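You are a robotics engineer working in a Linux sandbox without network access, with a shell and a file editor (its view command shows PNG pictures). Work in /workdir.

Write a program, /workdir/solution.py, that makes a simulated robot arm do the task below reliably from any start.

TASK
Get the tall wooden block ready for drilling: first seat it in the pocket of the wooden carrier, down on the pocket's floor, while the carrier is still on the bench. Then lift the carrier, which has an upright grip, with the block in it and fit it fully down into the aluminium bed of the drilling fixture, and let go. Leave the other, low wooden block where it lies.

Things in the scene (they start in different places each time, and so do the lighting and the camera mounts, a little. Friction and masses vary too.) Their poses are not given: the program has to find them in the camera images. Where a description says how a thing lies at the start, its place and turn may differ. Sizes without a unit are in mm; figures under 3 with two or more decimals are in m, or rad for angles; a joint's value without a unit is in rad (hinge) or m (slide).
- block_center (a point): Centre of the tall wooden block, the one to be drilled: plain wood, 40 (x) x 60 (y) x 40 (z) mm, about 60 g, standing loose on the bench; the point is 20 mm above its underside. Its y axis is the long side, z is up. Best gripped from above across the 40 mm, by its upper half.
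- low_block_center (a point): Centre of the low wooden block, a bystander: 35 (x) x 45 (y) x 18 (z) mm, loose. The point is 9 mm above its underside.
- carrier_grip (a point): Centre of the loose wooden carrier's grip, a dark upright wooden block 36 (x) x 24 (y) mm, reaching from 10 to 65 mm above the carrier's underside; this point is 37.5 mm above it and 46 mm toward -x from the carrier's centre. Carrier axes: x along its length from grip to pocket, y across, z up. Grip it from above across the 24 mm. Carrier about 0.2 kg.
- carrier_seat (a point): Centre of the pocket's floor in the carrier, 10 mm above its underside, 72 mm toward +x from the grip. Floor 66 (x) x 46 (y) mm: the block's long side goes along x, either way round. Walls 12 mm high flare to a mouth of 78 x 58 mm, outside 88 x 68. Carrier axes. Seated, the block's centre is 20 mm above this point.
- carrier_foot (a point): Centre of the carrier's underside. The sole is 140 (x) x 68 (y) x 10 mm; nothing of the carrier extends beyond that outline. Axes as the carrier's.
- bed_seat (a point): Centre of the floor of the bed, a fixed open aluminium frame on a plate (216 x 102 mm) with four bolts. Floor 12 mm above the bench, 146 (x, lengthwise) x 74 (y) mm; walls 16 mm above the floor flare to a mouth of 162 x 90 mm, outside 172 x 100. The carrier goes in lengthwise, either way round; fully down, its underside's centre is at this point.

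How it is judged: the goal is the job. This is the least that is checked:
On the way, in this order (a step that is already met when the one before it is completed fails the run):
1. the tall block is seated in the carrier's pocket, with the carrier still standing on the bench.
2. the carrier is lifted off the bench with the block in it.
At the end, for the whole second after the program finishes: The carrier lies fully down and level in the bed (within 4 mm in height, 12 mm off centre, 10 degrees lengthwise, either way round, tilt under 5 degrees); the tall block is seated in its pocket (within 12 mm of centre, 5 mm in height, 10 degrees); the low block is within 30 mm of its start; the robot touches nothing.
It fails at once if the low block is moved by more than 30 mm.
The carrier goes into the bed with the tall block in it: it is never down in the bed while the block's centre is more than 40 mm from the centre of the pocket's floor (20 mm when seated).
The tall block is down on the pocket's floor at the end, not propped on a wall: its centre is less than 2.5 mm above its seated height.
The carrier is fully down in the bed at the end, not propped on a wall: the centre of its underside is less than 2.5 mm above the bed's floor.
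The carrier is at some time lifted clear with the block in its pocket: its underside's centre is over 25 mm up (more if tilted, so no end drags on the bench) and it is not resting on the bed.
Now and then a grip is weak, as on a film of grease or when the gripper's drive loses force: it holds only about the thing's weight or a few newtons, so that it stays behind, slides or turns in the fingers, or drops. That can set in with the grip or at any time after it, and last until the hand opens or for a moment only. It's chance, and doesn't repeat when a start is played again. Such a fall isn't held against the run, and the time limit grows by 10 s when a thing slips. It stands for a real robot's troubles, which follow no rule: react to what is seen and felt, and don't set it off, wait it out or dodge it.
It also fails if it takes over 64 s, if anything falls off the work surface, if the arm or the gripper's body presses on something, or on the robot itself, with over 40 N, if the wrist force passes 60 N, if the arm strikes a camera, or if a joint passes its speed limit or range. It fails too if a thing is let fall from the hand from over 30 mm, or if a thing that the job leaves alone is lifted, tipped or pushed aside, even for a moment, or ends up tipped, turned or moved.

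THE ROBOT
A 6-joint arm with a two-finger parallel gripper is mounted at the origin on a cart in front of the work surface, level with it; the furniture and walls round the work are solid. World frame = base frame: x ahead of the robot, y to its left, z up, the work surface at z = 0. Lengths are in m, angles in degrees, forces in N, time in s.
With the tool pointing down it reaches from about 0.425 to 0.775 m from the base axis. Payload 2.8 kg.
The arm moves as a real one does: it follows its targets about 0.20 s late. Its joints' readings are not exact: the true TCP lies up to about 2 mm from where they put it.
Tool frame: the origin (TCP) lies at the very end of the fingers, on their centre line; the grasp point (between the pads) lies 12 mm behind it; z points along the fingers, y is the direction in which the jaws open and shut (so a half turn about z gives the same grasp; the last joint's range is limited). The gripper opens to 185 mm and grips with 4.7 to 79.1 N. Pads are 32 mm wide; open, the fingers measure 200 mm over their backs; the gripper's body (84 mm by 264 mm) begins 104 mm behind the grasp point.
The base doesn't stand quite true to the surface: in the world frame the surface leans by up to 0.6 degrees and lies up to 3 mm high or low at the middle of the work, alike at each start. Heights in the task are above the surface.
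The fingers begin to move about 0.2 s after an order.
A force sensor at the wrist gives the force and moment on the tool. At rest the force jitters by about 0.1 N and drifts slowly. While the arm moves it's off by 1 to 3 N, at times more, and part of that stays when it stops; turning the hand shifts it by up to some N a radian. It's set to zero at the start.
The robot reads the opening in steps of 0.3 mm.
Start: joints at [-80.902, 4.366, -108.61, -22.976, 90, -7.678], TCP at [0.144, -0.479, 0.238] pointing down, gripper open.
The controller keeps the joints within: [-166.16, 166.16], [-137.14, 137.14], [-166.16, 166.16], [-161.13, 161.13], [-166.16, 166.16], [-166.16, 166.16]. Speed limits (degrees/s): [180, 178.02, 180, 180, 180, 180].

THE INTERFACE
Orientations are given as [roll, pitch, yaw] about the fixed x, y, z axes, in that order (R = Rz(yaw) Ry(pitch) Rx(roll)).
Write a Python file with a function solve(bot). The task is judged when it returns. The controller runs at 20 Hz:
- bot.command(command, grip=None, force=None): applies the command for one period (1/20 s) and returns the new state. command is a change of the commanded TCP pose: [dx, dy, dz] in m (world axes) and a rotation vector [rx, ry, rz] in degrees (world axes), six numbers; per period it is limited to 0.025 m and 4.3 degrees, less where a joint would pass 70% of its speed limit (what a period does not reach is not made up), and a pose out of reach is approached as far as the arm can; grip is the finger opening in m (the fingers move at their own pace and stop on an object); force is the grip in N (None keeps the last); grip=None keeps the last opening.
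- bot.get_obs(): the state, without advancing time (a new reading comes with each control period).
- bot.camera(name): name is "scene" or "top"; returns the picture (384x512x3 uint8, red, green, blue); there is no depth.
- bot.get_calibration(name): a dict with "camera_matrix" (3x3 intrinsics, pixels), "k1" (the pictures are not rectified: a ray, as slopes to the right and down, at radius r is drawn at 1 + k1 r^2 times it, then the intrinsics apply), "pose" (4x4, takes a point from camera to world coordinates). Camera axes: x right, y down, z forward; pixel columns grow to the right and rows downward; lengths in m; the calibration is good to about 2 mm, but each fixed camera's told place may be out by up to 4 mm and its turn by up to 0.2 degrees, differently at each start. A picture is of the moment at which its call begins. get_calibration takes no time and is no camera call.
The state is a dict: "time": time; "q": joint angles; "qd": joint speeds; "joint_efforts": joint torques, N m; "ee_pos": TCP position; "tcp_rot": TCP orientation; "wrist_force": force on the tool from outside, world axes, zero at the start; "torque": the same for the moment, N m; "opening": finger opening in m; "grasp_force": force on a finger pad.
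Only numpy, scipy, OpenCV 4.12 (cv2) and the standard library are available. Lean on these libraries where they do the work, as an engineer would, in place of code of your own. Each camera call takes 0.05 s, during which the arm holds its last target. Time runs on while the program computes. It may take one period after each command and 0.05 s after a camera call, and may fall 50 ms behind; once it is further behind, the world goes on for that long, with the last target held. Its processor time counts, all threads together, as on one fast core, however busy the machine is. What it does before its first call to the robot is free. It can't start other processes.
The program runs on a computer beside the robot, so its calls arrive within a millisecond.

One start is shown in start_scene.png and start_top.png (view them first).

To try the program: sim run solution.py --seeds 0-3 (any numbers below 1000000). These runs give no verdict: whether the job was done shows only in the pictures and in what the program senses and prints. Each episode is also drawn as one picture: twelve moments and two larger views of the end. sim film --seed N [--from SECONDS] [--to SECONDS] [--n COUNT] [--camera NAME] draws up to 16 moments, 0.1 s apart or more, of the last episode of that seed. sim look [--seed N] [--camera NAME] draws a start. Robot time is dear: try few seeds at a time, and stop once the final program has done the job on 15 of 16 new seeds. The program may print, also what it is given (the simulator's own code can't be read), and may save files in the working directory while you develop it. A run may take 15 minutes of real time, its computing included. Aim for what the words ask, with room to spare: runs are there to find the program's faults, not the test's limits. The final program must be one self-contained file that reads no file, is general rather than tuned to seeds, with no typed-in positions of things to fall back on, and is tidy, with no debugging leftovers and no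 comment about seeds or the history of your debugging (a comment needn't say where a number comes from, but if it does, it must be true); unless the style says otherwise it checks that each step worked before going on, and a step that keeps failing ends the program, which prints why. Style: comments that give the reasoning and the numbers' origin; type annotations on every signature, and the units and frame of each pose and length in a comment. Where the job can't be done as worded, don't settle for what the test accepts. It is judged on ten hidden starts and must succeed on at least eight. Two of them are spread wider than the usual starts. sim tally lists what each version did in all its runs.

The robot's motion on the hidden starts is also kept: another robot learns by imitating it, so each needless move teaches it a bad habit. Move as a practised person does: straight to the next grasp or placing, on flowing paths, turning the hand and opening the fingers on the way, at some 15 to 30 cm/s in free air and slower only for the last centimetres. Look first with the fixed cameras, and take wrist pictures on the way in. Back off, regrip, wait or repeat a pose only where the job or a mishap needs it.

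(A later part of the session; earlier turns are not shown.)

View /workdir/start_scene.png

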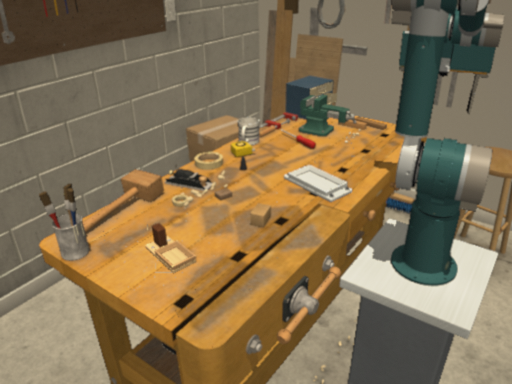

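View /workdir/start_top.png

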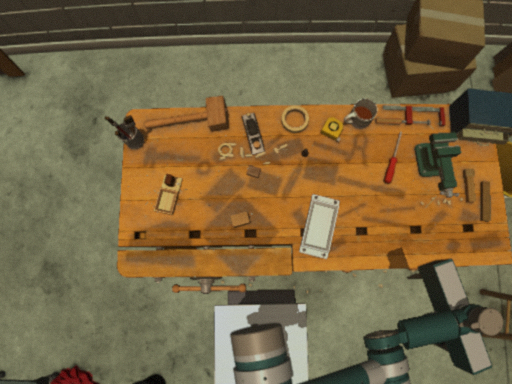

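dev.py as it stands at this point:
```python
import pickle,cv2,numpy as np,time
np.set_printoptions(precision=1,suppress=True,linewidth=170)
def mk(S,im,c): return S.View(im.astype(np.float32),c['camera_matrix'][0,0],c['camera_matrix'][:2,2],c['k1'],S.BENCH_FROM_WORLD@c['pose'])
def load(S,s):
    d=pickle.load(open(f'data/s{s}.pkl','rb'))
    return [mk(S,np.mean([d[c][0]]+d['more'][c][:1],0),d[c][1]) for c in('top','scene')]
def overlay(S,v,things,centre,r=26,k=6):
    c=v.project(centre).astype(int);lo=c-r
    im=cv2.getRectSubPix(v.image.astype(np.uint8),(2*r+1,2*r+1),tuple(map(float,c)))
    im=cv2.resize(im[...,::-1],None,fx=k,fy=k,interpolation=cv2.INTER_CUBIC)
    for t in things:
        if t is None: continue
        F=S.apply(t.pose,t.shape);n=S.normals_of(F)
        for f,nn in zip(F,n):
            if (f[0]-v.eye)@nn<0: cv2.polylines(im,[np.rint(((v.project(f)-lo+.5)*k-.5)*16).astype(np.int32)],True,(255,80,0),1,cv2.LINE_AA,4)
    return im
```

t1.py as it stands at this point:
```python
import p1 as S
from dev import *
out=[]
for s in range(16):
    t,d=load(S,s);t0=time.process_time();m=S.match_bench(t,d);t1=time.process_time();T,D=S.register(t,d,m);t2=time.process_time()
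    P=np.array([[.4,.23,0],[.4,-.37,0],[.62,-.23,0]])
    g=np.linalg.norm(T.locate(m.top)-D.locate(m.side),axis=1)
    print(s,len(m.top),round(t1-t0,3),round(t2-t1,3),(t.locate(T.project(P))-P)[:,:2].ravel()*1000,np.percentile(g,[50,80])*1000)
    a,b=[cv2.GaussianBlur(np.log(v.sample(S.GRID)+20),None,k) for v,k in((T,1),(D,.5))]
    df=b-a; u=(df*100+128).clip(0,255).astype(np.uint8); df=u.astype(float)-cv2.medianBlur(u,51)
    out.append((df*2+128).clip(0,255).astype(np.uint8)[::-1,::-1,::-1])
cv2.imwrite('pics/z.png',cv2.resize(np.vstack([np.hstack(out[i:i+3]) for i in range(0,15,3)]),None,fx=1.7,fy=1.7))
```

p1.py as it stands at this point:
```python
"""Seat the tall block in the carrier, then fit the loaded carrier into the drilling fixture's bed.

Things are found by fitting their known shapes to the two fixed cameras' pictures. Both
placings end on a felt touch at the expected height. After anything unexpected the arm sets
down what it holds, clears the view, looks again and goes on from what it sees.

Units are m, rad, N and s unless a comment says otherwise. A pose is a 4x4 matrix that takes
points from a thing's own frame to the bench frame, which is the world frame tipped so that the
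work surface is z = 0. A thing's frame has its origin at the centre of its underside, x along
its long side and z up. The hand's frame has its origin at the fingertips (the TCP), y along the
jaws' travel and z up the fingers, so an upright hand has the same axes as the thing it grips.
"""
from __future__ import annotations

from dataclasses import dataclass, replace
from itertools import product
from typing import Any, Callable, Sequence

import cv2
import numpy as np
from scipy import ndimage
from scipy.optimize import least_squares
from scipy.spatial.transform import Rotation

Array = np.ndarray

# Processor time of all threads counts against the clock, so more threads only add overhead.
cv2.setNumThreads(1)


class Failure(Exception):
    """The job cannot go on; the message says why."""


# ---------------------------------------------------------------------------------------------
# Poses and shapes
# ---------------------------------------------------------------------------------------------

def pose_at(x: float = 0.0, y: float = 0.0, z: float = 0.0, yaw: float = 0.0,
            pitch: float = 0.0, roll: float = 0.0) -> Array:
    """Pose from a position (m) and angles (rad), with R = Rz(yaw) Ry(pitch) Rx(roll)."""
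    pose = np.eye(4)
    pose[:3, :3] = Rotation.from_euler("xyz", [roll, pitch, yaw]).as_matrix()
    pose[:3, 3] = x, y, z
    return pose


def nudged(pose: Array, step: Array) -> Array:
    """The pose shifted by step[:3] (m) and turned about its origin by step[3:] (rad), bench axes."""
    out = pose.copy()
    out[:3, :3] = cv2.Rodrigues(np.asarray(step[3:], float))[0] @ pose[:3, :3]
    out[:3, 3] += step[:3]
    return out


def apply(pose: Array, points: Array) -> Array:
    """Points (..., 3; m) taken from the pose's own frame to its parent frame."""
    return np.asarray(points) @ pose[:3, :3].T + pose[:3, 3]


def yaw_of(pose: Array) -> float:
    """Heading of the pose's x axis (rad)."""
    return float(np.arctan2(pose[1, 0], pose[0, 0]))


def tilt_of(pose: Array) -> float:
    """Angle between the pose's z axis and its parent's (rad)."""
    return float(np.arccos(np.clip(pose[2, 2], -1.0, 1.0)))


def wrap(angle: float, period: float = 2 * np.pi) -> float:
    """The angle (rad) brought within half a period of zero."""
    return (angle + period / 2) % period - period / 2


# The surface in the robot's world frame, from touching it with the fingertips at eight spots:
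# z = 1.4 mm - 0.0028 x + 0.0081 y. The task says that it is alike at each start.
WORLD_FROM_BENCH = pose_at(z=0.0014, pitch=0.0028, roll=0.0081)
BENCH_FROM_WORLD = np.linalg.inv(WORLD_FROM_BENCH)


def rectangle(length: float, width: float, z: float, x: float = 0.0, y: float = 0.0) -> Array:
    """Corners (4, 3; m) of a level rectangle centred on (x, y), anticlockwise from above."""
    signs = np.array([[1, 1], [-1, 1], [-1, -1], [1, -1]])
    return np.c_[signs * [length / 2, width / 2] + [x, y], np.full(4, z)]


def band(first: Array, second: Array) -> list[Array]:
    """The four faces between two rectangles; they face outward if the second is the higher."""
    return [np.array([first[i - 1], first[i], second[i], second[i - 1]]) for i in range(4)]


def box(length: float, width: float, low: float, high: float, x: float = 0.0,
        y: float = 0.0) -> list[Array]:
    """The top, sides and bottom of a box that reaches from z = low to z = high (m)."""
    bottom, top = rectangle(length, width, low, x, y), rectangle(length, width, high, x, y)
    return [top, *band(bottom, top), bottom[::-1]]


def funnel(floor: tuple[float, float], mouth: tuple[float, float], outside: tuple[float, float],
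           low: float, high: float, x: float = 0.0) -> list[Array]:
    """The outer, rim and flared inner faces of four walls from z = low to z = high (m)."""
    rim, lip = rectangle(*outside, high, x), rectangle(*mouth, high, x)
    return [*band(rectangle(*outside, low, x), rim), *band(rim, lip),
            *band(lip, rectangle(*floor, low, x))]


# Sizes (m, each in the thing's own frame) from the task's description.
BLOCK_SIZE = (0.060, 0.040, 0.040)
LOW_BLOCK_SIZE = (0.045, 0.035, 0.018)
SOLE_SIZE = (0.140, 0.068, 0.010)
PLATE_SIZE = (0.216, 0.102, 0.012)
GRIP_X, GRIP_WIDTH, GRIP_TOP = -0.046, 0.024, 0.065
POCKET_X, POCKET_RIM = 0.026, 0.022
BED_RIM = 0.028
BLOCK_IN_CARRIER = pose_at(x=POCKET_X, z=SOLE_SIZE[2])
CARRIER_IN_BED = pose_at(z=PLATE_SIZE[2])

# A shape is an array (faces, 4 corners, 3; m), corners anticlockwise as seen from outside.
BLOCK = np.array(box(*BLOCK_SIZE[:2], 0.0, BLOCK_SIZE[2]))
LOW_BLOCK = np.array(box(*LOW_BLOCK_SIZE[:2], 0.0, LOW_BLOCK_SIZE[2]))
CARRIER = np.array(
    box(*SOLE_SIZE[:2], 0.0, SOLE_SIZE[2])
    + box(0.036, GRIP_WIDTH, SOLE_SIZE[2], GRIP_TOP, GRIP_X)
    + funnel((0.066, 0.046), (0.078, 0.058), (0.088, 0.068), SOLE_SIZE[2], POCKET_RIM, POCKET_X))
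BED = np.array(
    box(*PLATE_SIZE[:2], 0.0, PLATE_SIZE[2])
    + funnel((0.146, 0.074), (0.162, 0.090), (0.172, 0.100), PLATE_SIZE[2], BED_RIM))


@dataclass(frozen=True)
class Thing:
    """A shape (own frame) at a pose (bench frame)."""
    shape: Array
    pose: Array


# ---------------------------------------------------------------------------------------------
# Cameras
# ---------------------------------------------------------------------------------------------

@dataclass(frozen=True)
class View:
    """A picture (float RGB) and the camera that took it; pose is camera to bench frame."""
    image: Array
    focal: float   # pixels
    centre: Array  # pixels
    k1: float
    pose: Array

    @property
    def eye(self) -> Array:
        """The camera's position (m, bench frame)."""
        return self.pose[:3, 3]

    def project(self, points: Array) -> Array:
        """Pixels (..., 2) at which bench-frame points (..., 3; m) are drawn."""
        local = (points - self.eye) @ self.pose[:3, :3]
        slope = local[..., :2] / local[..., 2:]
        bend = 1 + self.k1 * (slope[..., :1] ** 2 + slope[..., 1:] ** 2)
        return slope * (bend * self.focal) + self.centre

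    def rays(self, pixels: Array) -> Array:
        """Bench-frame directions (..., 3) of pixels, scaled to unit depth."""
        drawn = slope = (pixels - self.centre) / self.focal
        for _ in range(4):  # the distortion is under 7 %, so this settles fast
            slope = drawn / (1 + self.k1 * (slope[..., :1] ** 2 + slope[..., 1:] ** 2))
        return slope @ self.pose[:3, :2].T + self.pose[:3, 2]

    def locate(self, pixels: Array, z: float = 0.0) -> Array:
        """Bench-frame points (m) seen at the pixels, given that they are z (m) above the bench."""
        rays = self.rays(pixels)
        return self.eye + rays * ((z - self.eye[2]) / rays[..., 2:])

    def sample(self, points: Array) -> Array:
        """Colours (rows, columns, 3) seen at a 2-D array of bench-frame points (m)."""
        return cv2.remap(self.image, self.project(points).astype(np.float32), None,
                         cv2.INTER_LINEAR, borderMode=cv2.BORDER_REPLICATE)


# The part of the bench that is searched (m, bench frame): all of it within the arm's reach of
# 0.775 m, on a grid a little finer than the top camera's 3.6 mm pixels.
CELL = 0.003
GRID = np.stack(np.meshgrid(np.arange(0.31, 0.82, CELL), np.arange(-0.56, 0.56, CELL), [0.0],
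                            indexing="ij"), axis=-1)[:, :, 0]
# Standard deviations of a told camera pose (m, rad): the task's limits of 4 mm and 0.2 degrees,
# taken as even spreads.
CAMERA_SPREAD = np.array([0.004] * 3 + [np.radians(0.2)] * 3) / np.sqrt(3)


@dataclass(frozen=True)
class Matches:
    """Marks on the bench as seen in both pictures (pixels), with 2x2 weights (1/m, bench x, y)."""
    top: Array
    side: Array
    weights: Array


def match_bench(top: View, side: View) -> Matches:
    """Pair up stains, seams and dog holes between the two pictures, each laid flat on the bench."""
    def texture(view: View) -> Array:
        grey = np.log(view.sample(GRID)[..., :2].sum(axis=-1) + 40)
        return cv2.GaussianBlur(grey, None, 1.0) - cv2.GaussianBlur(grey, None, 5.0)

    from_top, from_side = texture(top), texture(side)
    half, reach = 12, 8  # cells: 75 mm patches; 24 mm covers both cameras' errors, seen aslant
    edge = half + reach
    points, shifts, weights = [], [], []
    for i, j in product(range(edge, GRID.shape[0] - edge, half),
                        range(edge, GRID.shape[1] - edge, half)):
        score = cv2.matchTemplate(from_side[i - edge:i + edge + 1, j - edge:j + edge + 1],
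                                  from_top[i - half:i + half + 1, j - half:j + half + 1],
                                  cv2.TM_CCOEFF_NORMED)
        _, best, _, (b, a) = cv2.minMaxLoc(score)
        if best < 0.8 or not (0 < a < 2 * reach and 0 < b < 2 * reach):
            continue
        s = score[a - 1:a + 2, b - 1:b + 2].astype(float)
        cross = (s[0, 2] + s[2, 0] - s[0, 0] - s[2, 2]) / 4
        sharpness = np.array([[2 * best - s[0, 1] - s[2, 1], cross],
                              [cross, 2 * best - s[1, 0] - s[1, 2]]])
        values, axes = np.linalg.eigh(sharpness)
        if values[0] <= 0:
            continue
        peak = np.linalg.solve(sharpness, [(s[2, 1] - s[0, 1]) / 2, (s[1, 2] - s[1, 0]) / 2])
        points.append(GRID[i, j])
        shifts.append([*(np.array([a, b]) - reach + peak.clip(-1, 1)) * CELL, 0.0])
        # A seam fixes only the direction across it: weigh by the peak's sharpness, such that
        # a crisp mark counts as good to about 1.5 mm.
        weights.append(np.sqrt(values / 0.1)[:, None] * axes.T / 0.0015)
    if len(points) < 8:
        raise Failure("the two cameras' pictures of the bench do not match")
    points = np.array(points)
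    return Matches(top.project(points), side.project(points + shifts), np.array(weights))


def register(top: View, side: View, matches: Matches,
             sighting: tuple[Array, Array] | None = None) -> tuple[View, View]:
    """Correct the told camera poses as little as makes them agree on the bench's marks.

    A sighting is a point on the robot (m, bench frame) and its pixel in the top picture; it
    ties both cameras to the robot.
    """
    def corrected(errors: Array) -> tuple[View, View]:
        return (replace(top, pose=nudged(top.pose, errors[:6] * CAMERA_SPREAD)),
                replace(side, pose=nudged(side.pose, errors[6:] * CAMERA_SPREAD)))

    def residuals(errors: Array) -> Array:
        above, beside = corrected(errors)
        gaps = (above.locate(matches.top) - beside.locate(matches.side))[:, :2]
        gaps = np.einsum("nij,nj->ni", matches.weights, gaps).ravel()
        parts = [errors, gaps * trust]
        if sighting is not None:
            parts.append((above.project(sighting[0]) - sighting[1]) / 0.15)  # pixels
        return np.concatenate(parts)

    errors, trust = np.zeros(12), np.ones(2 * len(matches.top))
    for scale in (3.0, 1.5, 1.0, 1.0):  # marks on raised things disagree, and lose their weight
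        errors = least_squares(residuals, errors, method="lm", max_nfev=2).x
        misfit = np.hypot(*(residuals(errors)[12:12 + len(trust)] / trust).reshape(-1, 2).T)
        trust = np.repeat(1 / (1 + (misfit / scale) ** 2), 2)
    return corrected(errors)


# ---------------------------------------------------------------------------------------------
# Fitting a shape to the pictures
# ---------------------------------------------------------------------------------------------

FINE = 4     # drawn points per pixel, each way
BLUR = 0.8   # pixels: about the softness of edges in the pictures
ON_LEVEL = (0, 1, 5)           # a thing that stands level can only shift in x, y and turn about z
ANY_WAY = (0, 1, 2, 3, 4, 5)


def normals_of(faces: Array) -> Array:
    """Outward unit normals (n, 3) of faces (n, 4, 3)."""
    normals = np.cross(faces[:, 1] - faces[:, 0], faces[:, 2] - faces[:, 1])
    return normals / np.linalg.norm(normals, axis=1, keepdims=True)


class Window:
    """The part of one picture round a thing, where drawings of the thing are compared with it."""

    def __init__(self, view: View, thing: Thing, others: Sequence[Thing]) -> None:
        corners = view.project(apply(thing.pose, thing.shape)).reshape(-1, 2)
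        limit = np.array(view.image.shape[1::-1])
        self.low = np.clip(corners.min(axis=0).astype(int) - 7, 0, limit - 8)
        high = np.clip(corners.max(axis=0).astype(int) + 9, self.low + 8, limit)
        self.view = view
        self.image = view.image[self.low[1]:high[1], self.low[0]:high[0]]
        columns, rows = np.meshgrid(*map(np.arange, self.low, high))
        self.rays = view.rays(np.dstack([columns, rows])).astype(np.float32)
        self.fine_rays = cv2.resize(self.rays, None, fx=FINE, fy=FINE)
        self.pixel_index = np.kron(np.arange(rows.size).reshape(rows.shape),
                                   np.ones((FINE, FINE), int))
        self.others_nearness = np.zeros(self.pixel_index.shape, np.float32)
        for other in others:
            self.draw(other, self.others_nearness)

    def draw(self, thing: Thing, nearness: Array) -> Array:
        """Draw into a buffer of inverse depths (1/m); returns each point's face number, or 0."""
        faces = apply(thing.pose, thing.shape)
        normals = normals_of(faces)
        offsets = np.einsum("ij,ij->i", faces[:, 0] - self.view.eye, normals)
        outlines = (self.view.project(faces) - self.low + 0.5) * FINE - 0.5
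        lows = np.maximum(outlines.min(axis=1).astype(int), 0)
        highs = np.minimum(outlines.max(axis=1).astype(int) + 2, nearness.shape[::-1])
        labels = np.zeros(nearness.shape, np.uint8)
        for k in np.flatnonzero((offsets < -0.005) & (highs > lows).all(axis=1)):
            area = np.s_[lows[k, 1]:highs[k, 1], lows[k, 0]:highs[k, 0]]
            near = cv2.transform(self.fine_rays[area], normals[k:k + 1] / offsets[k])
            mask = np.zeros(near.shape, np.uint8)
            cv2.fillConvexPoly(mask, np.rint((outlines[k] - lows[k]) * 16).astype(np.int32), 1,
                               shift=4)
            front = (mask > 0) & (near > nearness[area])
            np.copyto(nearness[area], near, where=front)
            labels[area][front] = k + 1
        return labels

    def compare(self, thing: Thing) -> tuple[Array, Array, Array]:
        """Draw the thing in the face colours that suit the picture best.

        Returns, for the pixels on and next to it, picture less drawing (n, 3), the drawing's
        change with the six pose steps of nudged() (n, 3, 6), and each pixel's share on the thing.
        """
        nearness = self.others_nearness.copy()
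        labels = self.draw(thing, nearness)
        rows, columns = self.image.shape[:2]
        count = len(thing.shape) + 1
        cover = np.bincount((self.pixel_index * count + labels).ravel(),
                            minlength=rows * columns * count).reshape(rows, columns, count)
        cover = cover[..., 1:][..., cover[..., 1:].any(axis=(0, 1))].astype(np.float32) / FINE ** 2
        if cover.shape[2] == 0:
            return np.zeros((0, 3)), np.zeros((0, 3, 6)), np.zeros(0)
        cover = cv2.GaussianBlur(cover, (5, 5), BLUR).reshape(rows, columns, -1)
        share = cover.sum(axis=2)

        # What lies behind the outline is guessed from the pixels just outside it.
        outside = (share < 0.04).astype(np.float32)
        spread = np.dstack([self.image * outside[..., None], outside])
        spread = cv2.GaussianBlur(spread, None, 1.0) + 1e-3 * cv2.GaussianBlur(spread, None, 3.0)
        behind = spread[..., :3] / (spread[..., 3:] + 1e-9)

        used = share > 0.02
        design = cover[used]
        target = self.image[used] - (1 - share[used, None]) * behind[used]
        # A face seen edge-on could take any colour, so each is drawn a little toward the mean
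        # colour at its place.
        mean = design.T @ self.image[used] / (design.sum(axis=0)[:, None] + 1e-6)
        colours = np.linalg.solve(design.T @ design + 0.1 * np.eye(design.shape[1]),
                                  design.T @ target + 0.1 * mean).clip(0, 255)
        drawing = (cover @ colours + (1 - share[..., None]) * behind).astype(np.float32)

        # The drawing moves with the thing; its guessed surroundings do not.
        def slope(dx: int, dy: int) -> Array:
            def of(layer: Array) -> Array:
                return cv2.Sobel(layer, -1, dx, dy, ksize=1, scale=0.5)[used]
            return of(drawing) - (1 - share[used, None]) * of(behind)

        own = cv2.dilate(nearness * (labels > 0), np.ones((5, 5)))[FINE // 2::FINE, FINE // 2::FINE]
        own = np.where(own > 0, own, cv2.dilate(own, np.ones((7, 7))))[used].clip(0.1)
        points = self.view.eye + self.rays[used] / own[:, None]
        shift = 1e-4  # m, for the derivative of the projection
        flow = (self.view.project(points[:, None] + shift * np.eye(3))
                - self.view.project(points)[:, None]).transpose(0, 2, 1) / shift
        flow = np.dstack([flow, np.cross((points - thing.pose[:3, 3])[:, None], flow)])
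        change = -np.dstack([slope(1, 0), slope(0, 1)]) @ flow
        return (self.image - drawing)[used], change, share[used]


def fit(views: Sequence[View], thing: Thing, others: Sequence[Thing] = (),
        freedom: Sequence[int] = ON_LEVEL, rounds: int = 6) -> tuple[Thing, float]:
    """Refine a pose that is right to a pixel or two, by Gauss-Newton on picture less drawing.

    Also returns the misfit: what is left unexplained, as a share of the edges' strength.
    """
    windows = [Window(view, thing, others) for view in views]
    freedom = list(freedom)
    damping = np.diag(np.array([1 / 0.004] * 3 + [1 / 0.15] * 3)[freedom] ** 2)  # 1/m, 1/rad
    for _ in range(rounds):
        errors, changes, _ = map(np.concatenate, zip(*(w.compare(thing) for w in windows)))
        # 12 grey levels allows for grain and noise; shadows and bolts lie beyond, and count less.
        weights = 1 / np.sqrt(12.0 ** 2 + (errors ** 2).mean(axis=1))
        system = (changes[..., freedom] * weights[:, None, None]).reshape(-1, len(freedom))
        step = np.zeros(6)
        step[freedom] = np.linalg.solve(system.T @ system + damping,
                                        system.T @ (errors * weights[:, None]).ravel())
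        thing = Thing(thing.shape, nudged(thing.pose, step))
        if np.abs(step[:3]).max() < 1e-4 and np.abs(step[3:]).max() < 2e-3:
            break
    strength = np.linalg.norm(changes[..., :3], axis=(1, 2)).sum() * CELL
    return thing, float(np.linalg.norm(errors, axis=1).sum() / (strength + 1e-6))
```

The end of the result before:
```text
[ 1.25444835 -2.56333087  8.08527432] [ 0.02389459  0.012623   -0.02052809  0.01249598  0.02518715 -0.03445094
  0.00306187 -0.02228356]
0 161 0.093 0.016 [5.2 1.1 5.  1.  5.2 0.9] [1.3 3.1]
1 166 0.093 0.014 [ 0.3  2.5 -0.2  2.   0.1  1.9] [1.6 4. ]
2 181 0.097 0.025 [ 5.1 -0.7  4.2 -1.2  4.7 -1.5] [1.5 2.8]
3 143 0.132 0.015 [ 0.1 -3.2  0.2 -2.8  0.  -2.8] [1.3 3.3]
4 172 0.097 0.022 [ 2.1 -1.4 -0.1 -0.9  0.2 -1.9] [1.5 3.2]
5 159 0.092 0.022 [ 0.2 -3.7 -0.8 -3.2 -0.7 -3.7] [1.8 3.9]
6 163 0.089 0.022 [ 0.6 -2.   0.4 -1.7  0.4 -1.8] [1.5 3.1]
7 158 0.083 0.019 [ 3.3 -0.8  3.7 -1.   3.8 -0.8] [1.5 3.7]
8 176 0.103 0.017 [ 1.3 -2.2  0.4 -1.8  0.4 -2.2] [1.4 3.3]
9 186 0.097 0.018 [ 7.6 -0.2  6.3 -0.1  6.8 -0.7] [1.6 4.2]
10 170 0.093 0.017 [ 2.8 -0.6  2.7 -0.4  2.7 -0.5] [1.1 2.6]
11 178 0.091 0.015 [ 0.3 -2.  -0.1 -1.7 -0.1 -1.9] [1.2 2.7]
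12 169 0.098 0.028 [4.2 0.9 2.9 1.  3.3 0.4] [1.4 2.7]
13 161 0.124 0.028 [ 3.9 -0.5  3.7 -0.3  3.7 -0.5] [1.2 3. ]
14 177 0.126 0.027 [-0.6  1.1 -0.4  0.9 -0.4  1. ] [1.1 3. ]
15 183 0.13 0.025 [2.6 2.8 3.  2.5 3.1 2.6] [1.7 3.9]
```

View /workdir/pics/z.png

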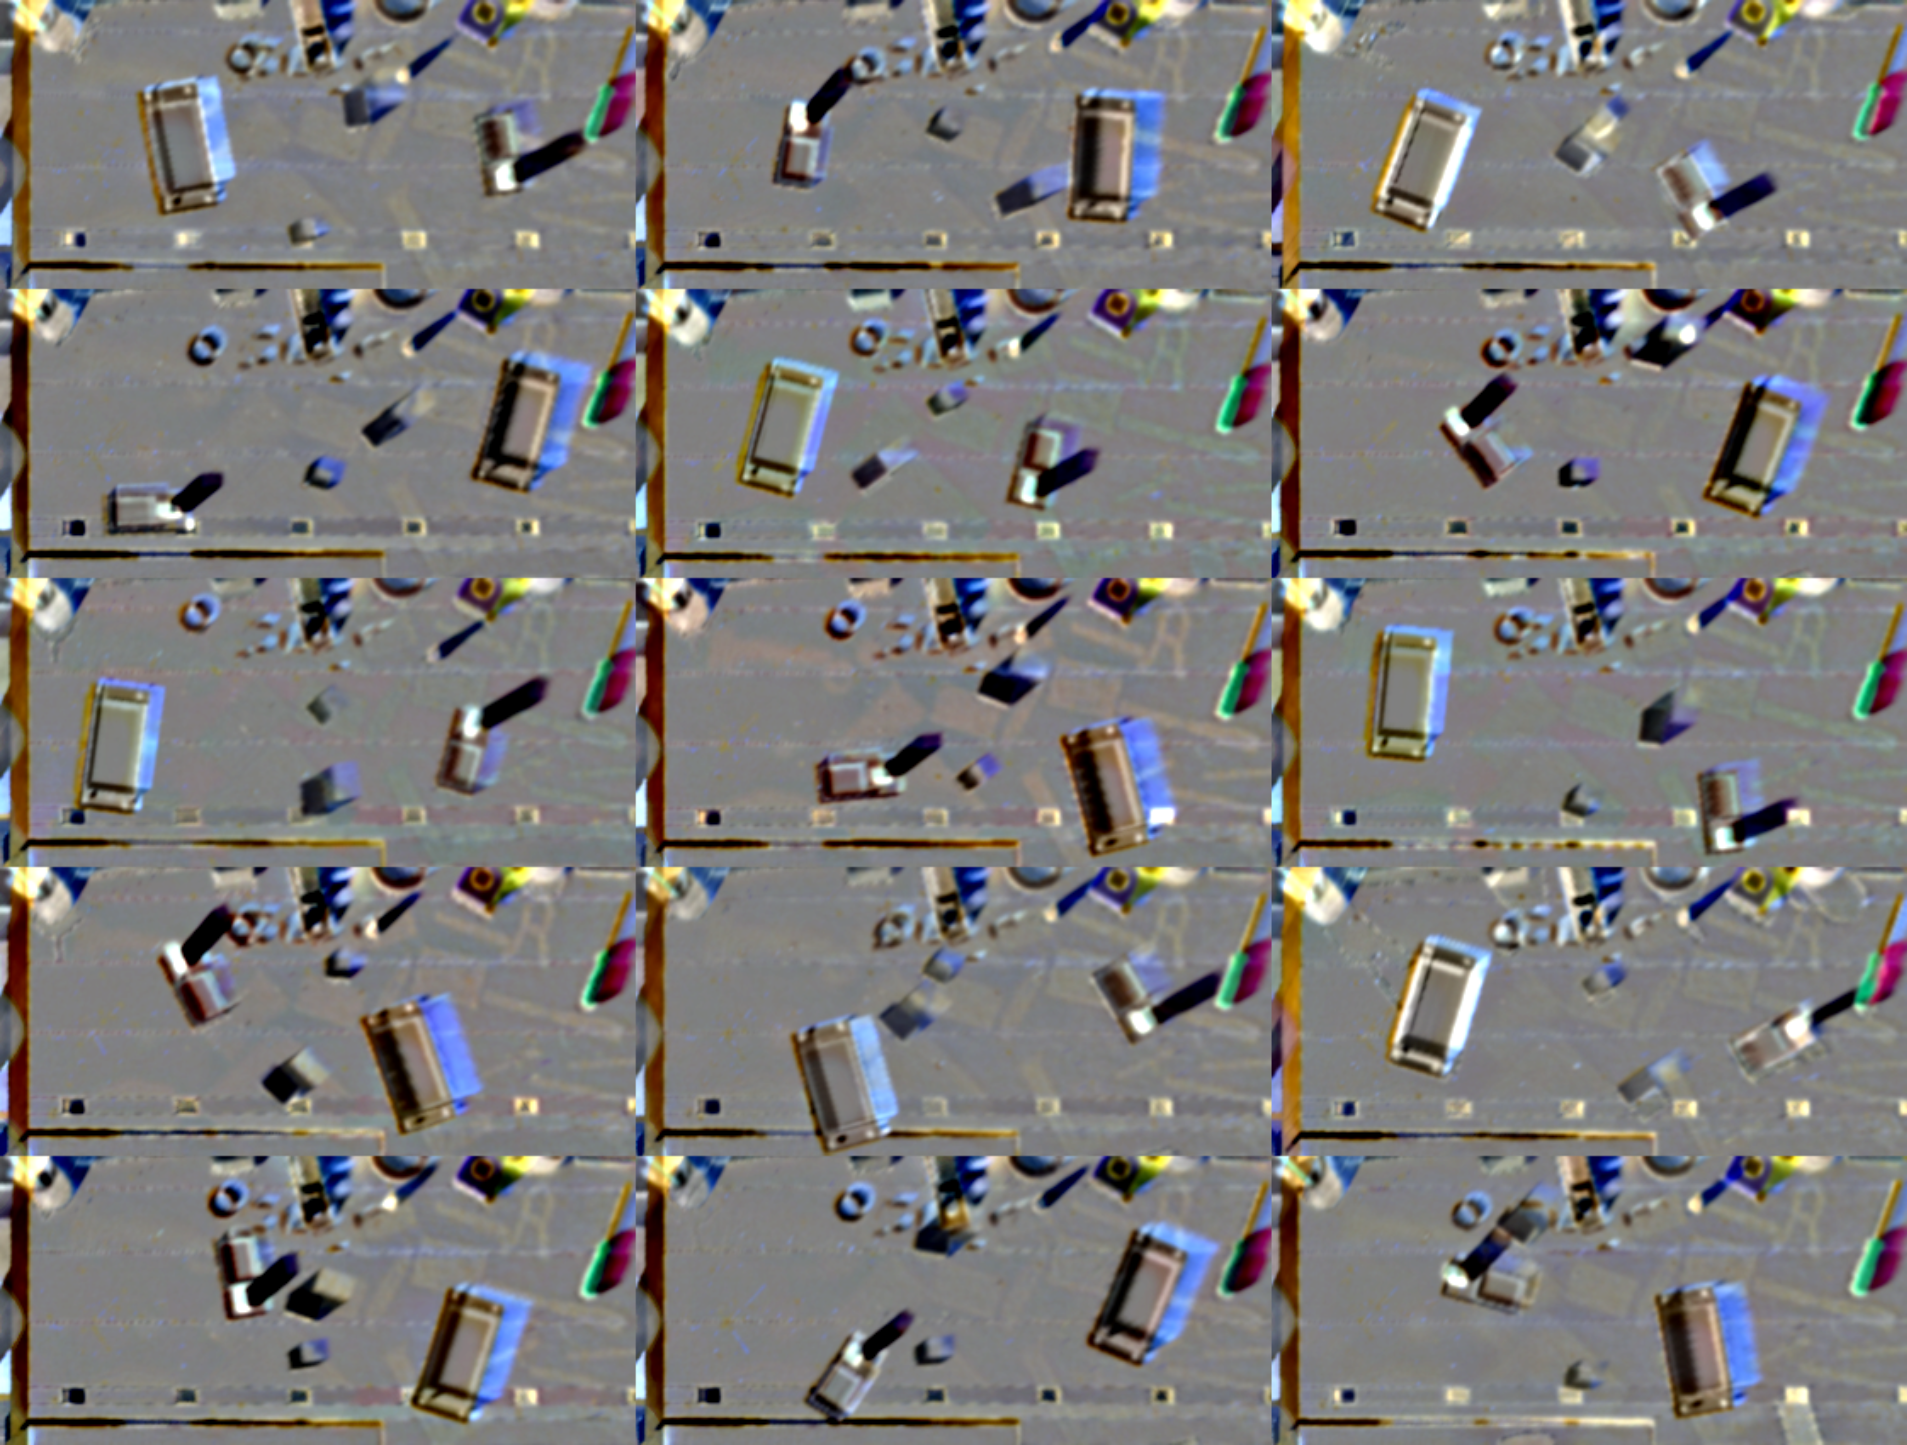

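```bash
cd /workdir; sed -i 's/z = 1.4 mm - 0.0028 x + 0.0081 y/z = 1.25 mm - 0.0026 x + 0.0081 y/; s/pose_at(z=0.0014, pitch=0.0028/pose_at(z=0.00125, pitch=0.0026/' p1.py
cat > p2.py <<'E'


# ---------------------------------------------------------------------------------------------
# Finding things
# ---------------------------------------------------------------------------------------------

DIRECTIONS = 12  # edge directions told apart, 15 degrees each


def edge_maps(view: View) -> Array:
    """How surely (0 to 1) a colour edge runs through each pixel, for each direction."""
    image = cv2.GaussianBlur(np.log(view.image + 20), None, 0.6)
    gx, gy = (cv2.Sobel(image, -1, dx, 1 - dx, scale=0.125) for dx in (1, 0))
    channels = np.array([[1.0, 1.0, 0.7]])  # the wood's weak blue is the noisiest
    xx, xy, yy = (cv2.transform(part, channels) for part in (gx * gx, gx * gy, gy * gy))
    angles = np.arange(DIRECTIONS) * np.pi / DIRECTIONS
    across = np.array([cv2.sqrt(np.abs(xx * float(s * s) - xy * float(2 * s * c) + yy * float(c * c)))
                       for s, c in zip(np.sin(angles), np.cos(angles))])
    strength = np.maximum(across - 1.5 * np.roll(across, DIRECTIONS // 2, axis=0), 0)
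    # Saturating lets a faint but whole outline beat a few strong edges of something else.
    return strength / (strength + 0.04)


def outline(shape: Array, eye: Array) -> tuple[Array, Array]:
    """Points (m) about 12 mm apart on the edges of faces turned to the eye, and their directions.

    All is in the shape's own frame.
    """
    faces = shape[np.einsum("ij,ij->i", eye - shape[:, 0], normals_of(shape)) > 0]
    starts, ends = faces.reshape(-1, 3), np.roll(faces, 1, axis=1).reshape(-1, 3)
    _, single = np.unique(np.round(starts + ends, 5) + 0.0, axis=0, return_index=True)
    starts, spans = starts[single], (ends - starts)[single]
    counts = np.rint(np.linalg.norm(spans, axis=1) / 0.012).astype(int)
    edge = np.repeat(np.arange(len(counts)), counts)
    along = (np.arange(len(edge)) - (np.cumsum(counts) - counts)[edge] + 0.5) / counts[edge]
    return starts[edge] + along[:, None] * spans[edge], spans[edge]


class Look:
    """One look through both cameras, and the searches on it."""

    def __init__(self, top: View, side: View) -> None:
        self.top, self.side = self.views = top, side
        self.edges = [edge_maps(view) for view in self.views]

    def edge_scores(self, thing: Thing, shifts: Array) -> Array:
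        """Mean edge evidence (0 to 1) for the thing at each of some small shifts (n, 3; m)."""
        scores = np.zeros(len(shifts))
        origin = thing.pose[:3, 3]
        for view, edges in zip(self.views, self.edges):
            points, spans = outline(thing.shape, apply(np.linalg.inv(thing.pose), view.eye))
            pixels = view.project(apply(thing.pose, points))
            runs = view.project(apply(thing.pose, points + 0.1 * spans)) - pixels
            direction = np.rint(np.arctan2(runs[:, 1], runs[:, 0]) * DIRECTIONS / np.pi).astype(int)
            moves = view.project(origin + shifts) - view.project(origin)
            column = (pixels[:, 0] + moves[:, :1] + 0.5).astype(int).clip(0, edges.shape[2] - 1)
            row = (pixels[:, 1] + moves[:, 1:] + 0.5).astype(int).clip(0, edges.shape[1] - 1)
            scores += edges[direction % DIRECTIONS, row, column].mean(axis=1) / 2
        return scores

    def best_pose(self, shape: Array, poses: Sequence[Array], reach: float) -> tuple[float, Array]:
        """The best edge score, and its pose, within reach (m) in x and y of any of the poses."""
        steps = np.arange(-reach, reach + 1e-6, 0.002)
        shifts = np.array(list(product(steps, steps, [0.0])))
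        scores = np.array([self.edge_scores(Thing(shape, pose), shifts) for pose in poses])
        which, shift = np.unravel_index(scores.argmax(), scores.shape)
        return float(scores.max()), nudged(poses[which], np.r_[shifts[shift], 0, 0, 0])

    def find_bed(self) -> Thing:
        """The bed is the only bright colourless patch of its size."""
        colours = self.top.sample(GRID + [0, 0, PLATE_SIZE[2]])
        metal = (colours.min(axis=2) > 0.65 * colours.max(axis=2)) & (colours[..., 0] > 90)
        metal = ndimage.binary_fill_holes(ndimage.binary_closing(metal, np.ones((3, 3))))
        metal = ndimage.binary_opening(metal, np.ones((5, 5)))
        guesses = []
        for contour in cv2.findContours(metal.astype(np.uint8), cv2.RETR_EXTERNAL,
                                        cv2.CHAIN_APPROX_SIMPLE)[0]:
            (j, i), (a, b), angle = cv2.minAreaRect(contour)
            if np.abs(np.array([max(a, b), min(a, b)]) * CELL - PLATE_SIZE[:2]).max() < 0.035:
                yaw = np.radians(90 * (a > b) - angle)
                poses = [pose_at(*GRID[round(i), round(j)], yaw + turn)
                         for turn in np.radians([-3, 0, 3])]
                guesses.append(self.best_pose(BED, poses, 0.012))
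        if not guesses:
            raise Failure("the bed is not to be seen")
        return fit(self.views, Thing(BED, max(guesses, key=lambda guess: guess[0])[1]))[0]

    def grip_spots(self) -> Array:
        """Places (m, on the bench) over which both cameras see the dark red wood of the grip."""
        def darkness(view: View, z: float) -> Array:
            colours = cv2.blur(view.sample(GRID + [0, 0, z]), (3, 3)) + 1
            red = colours[..., 0] / colours[..., 1]
            dark = 1 - colours[..., 1] / np.median(colours[..., 1])
            return dark.clip(0, 0.7) * ((red - 1.1) / 0.3).clip(0, 1) * (red < 3)

        score = np.min([darkness(self.top, GRIP_TOP), darkness(self.side, 0.035),
                        darkness(self.side, 0.055)], axis=0)
        return peaks(cv2.GaussianBlur(score, None, 2.0), 4, 0.2)

    def find_carrier(self) -> tuple[float, Array]:
        """The carrier's edge score and rough pose: it is swung round each likely grip."""
        guesses = [self.best_pose(CARRIER, [pose_at(*spot, yaw) @ pose_at(x=-GRIP_X)
                                            for yaw in np.radians(np.arange(0, 360, 6))], 0.006)
                   for spot in self.grip_spots()]
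        if not guesses:
            raise Failure("the carrier is not to be seen")
        return max(guesses, key=lambda guess: guess[0])


def peaks(score: Array, count: int, least: float) -> Array:
    """Bench points (m) of the highest local maxima of a score on the grid, about 20 mm apart."""
    highest = (score == cv2.dilate(score, np.ones((13, 13)))) & (score > least)
    return GRID[highest][np.argsort(-score[highest])[:count]]
E
cat p1.py p2.py > S.py
cat > t2.py <<'E'
import S
from dev import *
out=[];res={}
for s in range(16):
    t,d=load(S,s);T,D=S.register(t,d,S.match_bench(t,d));t0=time.process_time();L=S.Look(T,D);t1=time.process_time()
    bed=L.find_bed();t2=time.process_time();sc,p=L.find_carrier();t3=time.process_time();c,mf=S.fit(L.views,S.Thing(S.CARRIER,p));t4=time.process_time()
    def one(th): 
        a=[S.fit([v],th,rounds=10)[0].pose for v in L.views];return np.r_[(a[0]-a[1])[:2,3]*1000,np.degrees(S.yaw_of(a[0])-S.yaw_of(a[1]))]
    print(s,np.diff([t0,t1,t2,t3,t4])*1000,len(L.grip_spots()),round(sc,2),round(mf,2),(c.pose-p)[:2,3]*1000,one(bed),one(c))
    out.append(np.hstack([overlay(S,v,[th],th.pose[:3,3]+[0,0,.02],r,k) for th,r,k in((bed,40,3),(c,26,243/53)) for v in L.views][2:]+[overlay(S,v,[bed],bed.pose[:3,3],40,3) for v in L.views]))
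cv2.imwrite('pics/z.png',np.vstack([np.hstack(out[i:i+2]) for i in range(0,16,2)]))
E
OMP_NUM_THREADS=1 python3 t2.py
```

View /workdir/pics/z.png

```text
0 [100.4  90.9 236.4  27.9] 4 0.45 0.64 [ 1.3 -4. ] [-0.2 -0.2 -0.2] [ 0.6 -0.7 -2.2]
1 [ 50.3  56.3 191.2  36.6] 4 0.5 0.65 [-1.8 -1.6] [-0.5 -2.4 -0.6] [-0.8 -0.1  1.2]
2 [ 67.6  91.4 253.8  36.9] 4 0.5 1.02 [-0.6 -1.6] [-0.1  0.1  0.1] [-1.6  1.2  0.8]
3 [ 35.4  59.  230.3  48.7] 4 0.52 0.73 [-0.9  0.4] [-1.3 -0.5  0.2] [ 0.2 -0.4 -0.5]
4 [ 46.2  80.6 257.3  40.1] 4 0.47 0.59 [ 0.1 -1.1] [-1.  -0.6  0. ] [-0.  -0.1 -0.5]
5 [ 33.4  38.2 219.9  31.8] 4 0.49 0.56 [ 1.1 -2. ] [-0.4 -2.1 -0.1] [1.  1.4 0.6]
6 [ 31.1  59.7 195.2  21.2] 4 0.52 0.66 [-0.6 -0.4] [-0.2 -0.1  0.2] [ 0.3 -0.3  0.7]
7 [ 38.9  70.8 352.2  52.5] 4 0.54 0.59 [0.3 1.5] [ 0.4 -2.2  0. ] [-0.2 -0.1 -0.1]
8 [ 39.7  77.8 217.8  30. ] 4 0.5 0.73 [-0.9 -1.6] [-0.1  0.1  0.1] [ 1.  -1.  -0.6]
9 [ 38.4  56.2 242.2  33.6] 4 0.52 0.55 [-0.4 -0.2] [ 0.7 -1.6 -0.3] [1.5 0.2 0.1]
10 [ 55.3 104.6 219.9  32.6] 4 0.47 0.65 [ 1.2 -2.5] [-0.4 -0.8 -0.1] [-0.3 -2.6 -2. ]
11 [ 53.9 106.  300.4  24.9] 4 0.51 0.91 [ 1.1 -4.8] [ 1.8  1.3 -0.1] [-0.4  0.2  0. ]
12 [ 50.8  50.  260.4  62.9] 4 0.51 0.59 [-1.6 -1.6] [-0.2 -1.   0.4] [0.4 0.  0.3]
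13 [ 42.9  98.4 329.8  70.7] 4 0.54 0.56 [ 0.8 -2.9] [-0.1 -1.6 -0. ] [-0.2 -0.8 -0.8]
14 [ 64.2  93.7 335.3  26.6] 4 0.41 0.72 [ 0.8 -1. ] [-0.3 -1.8  0. ] [-0.6 -0.2 -0. ]
15 [ 42.2 122.5 346.4  53.9] 4 0.49 0.68 [ 1.9 -3.3] [-0.1 -1.7  0.1] [-0.8 -0.9  0.2]
```

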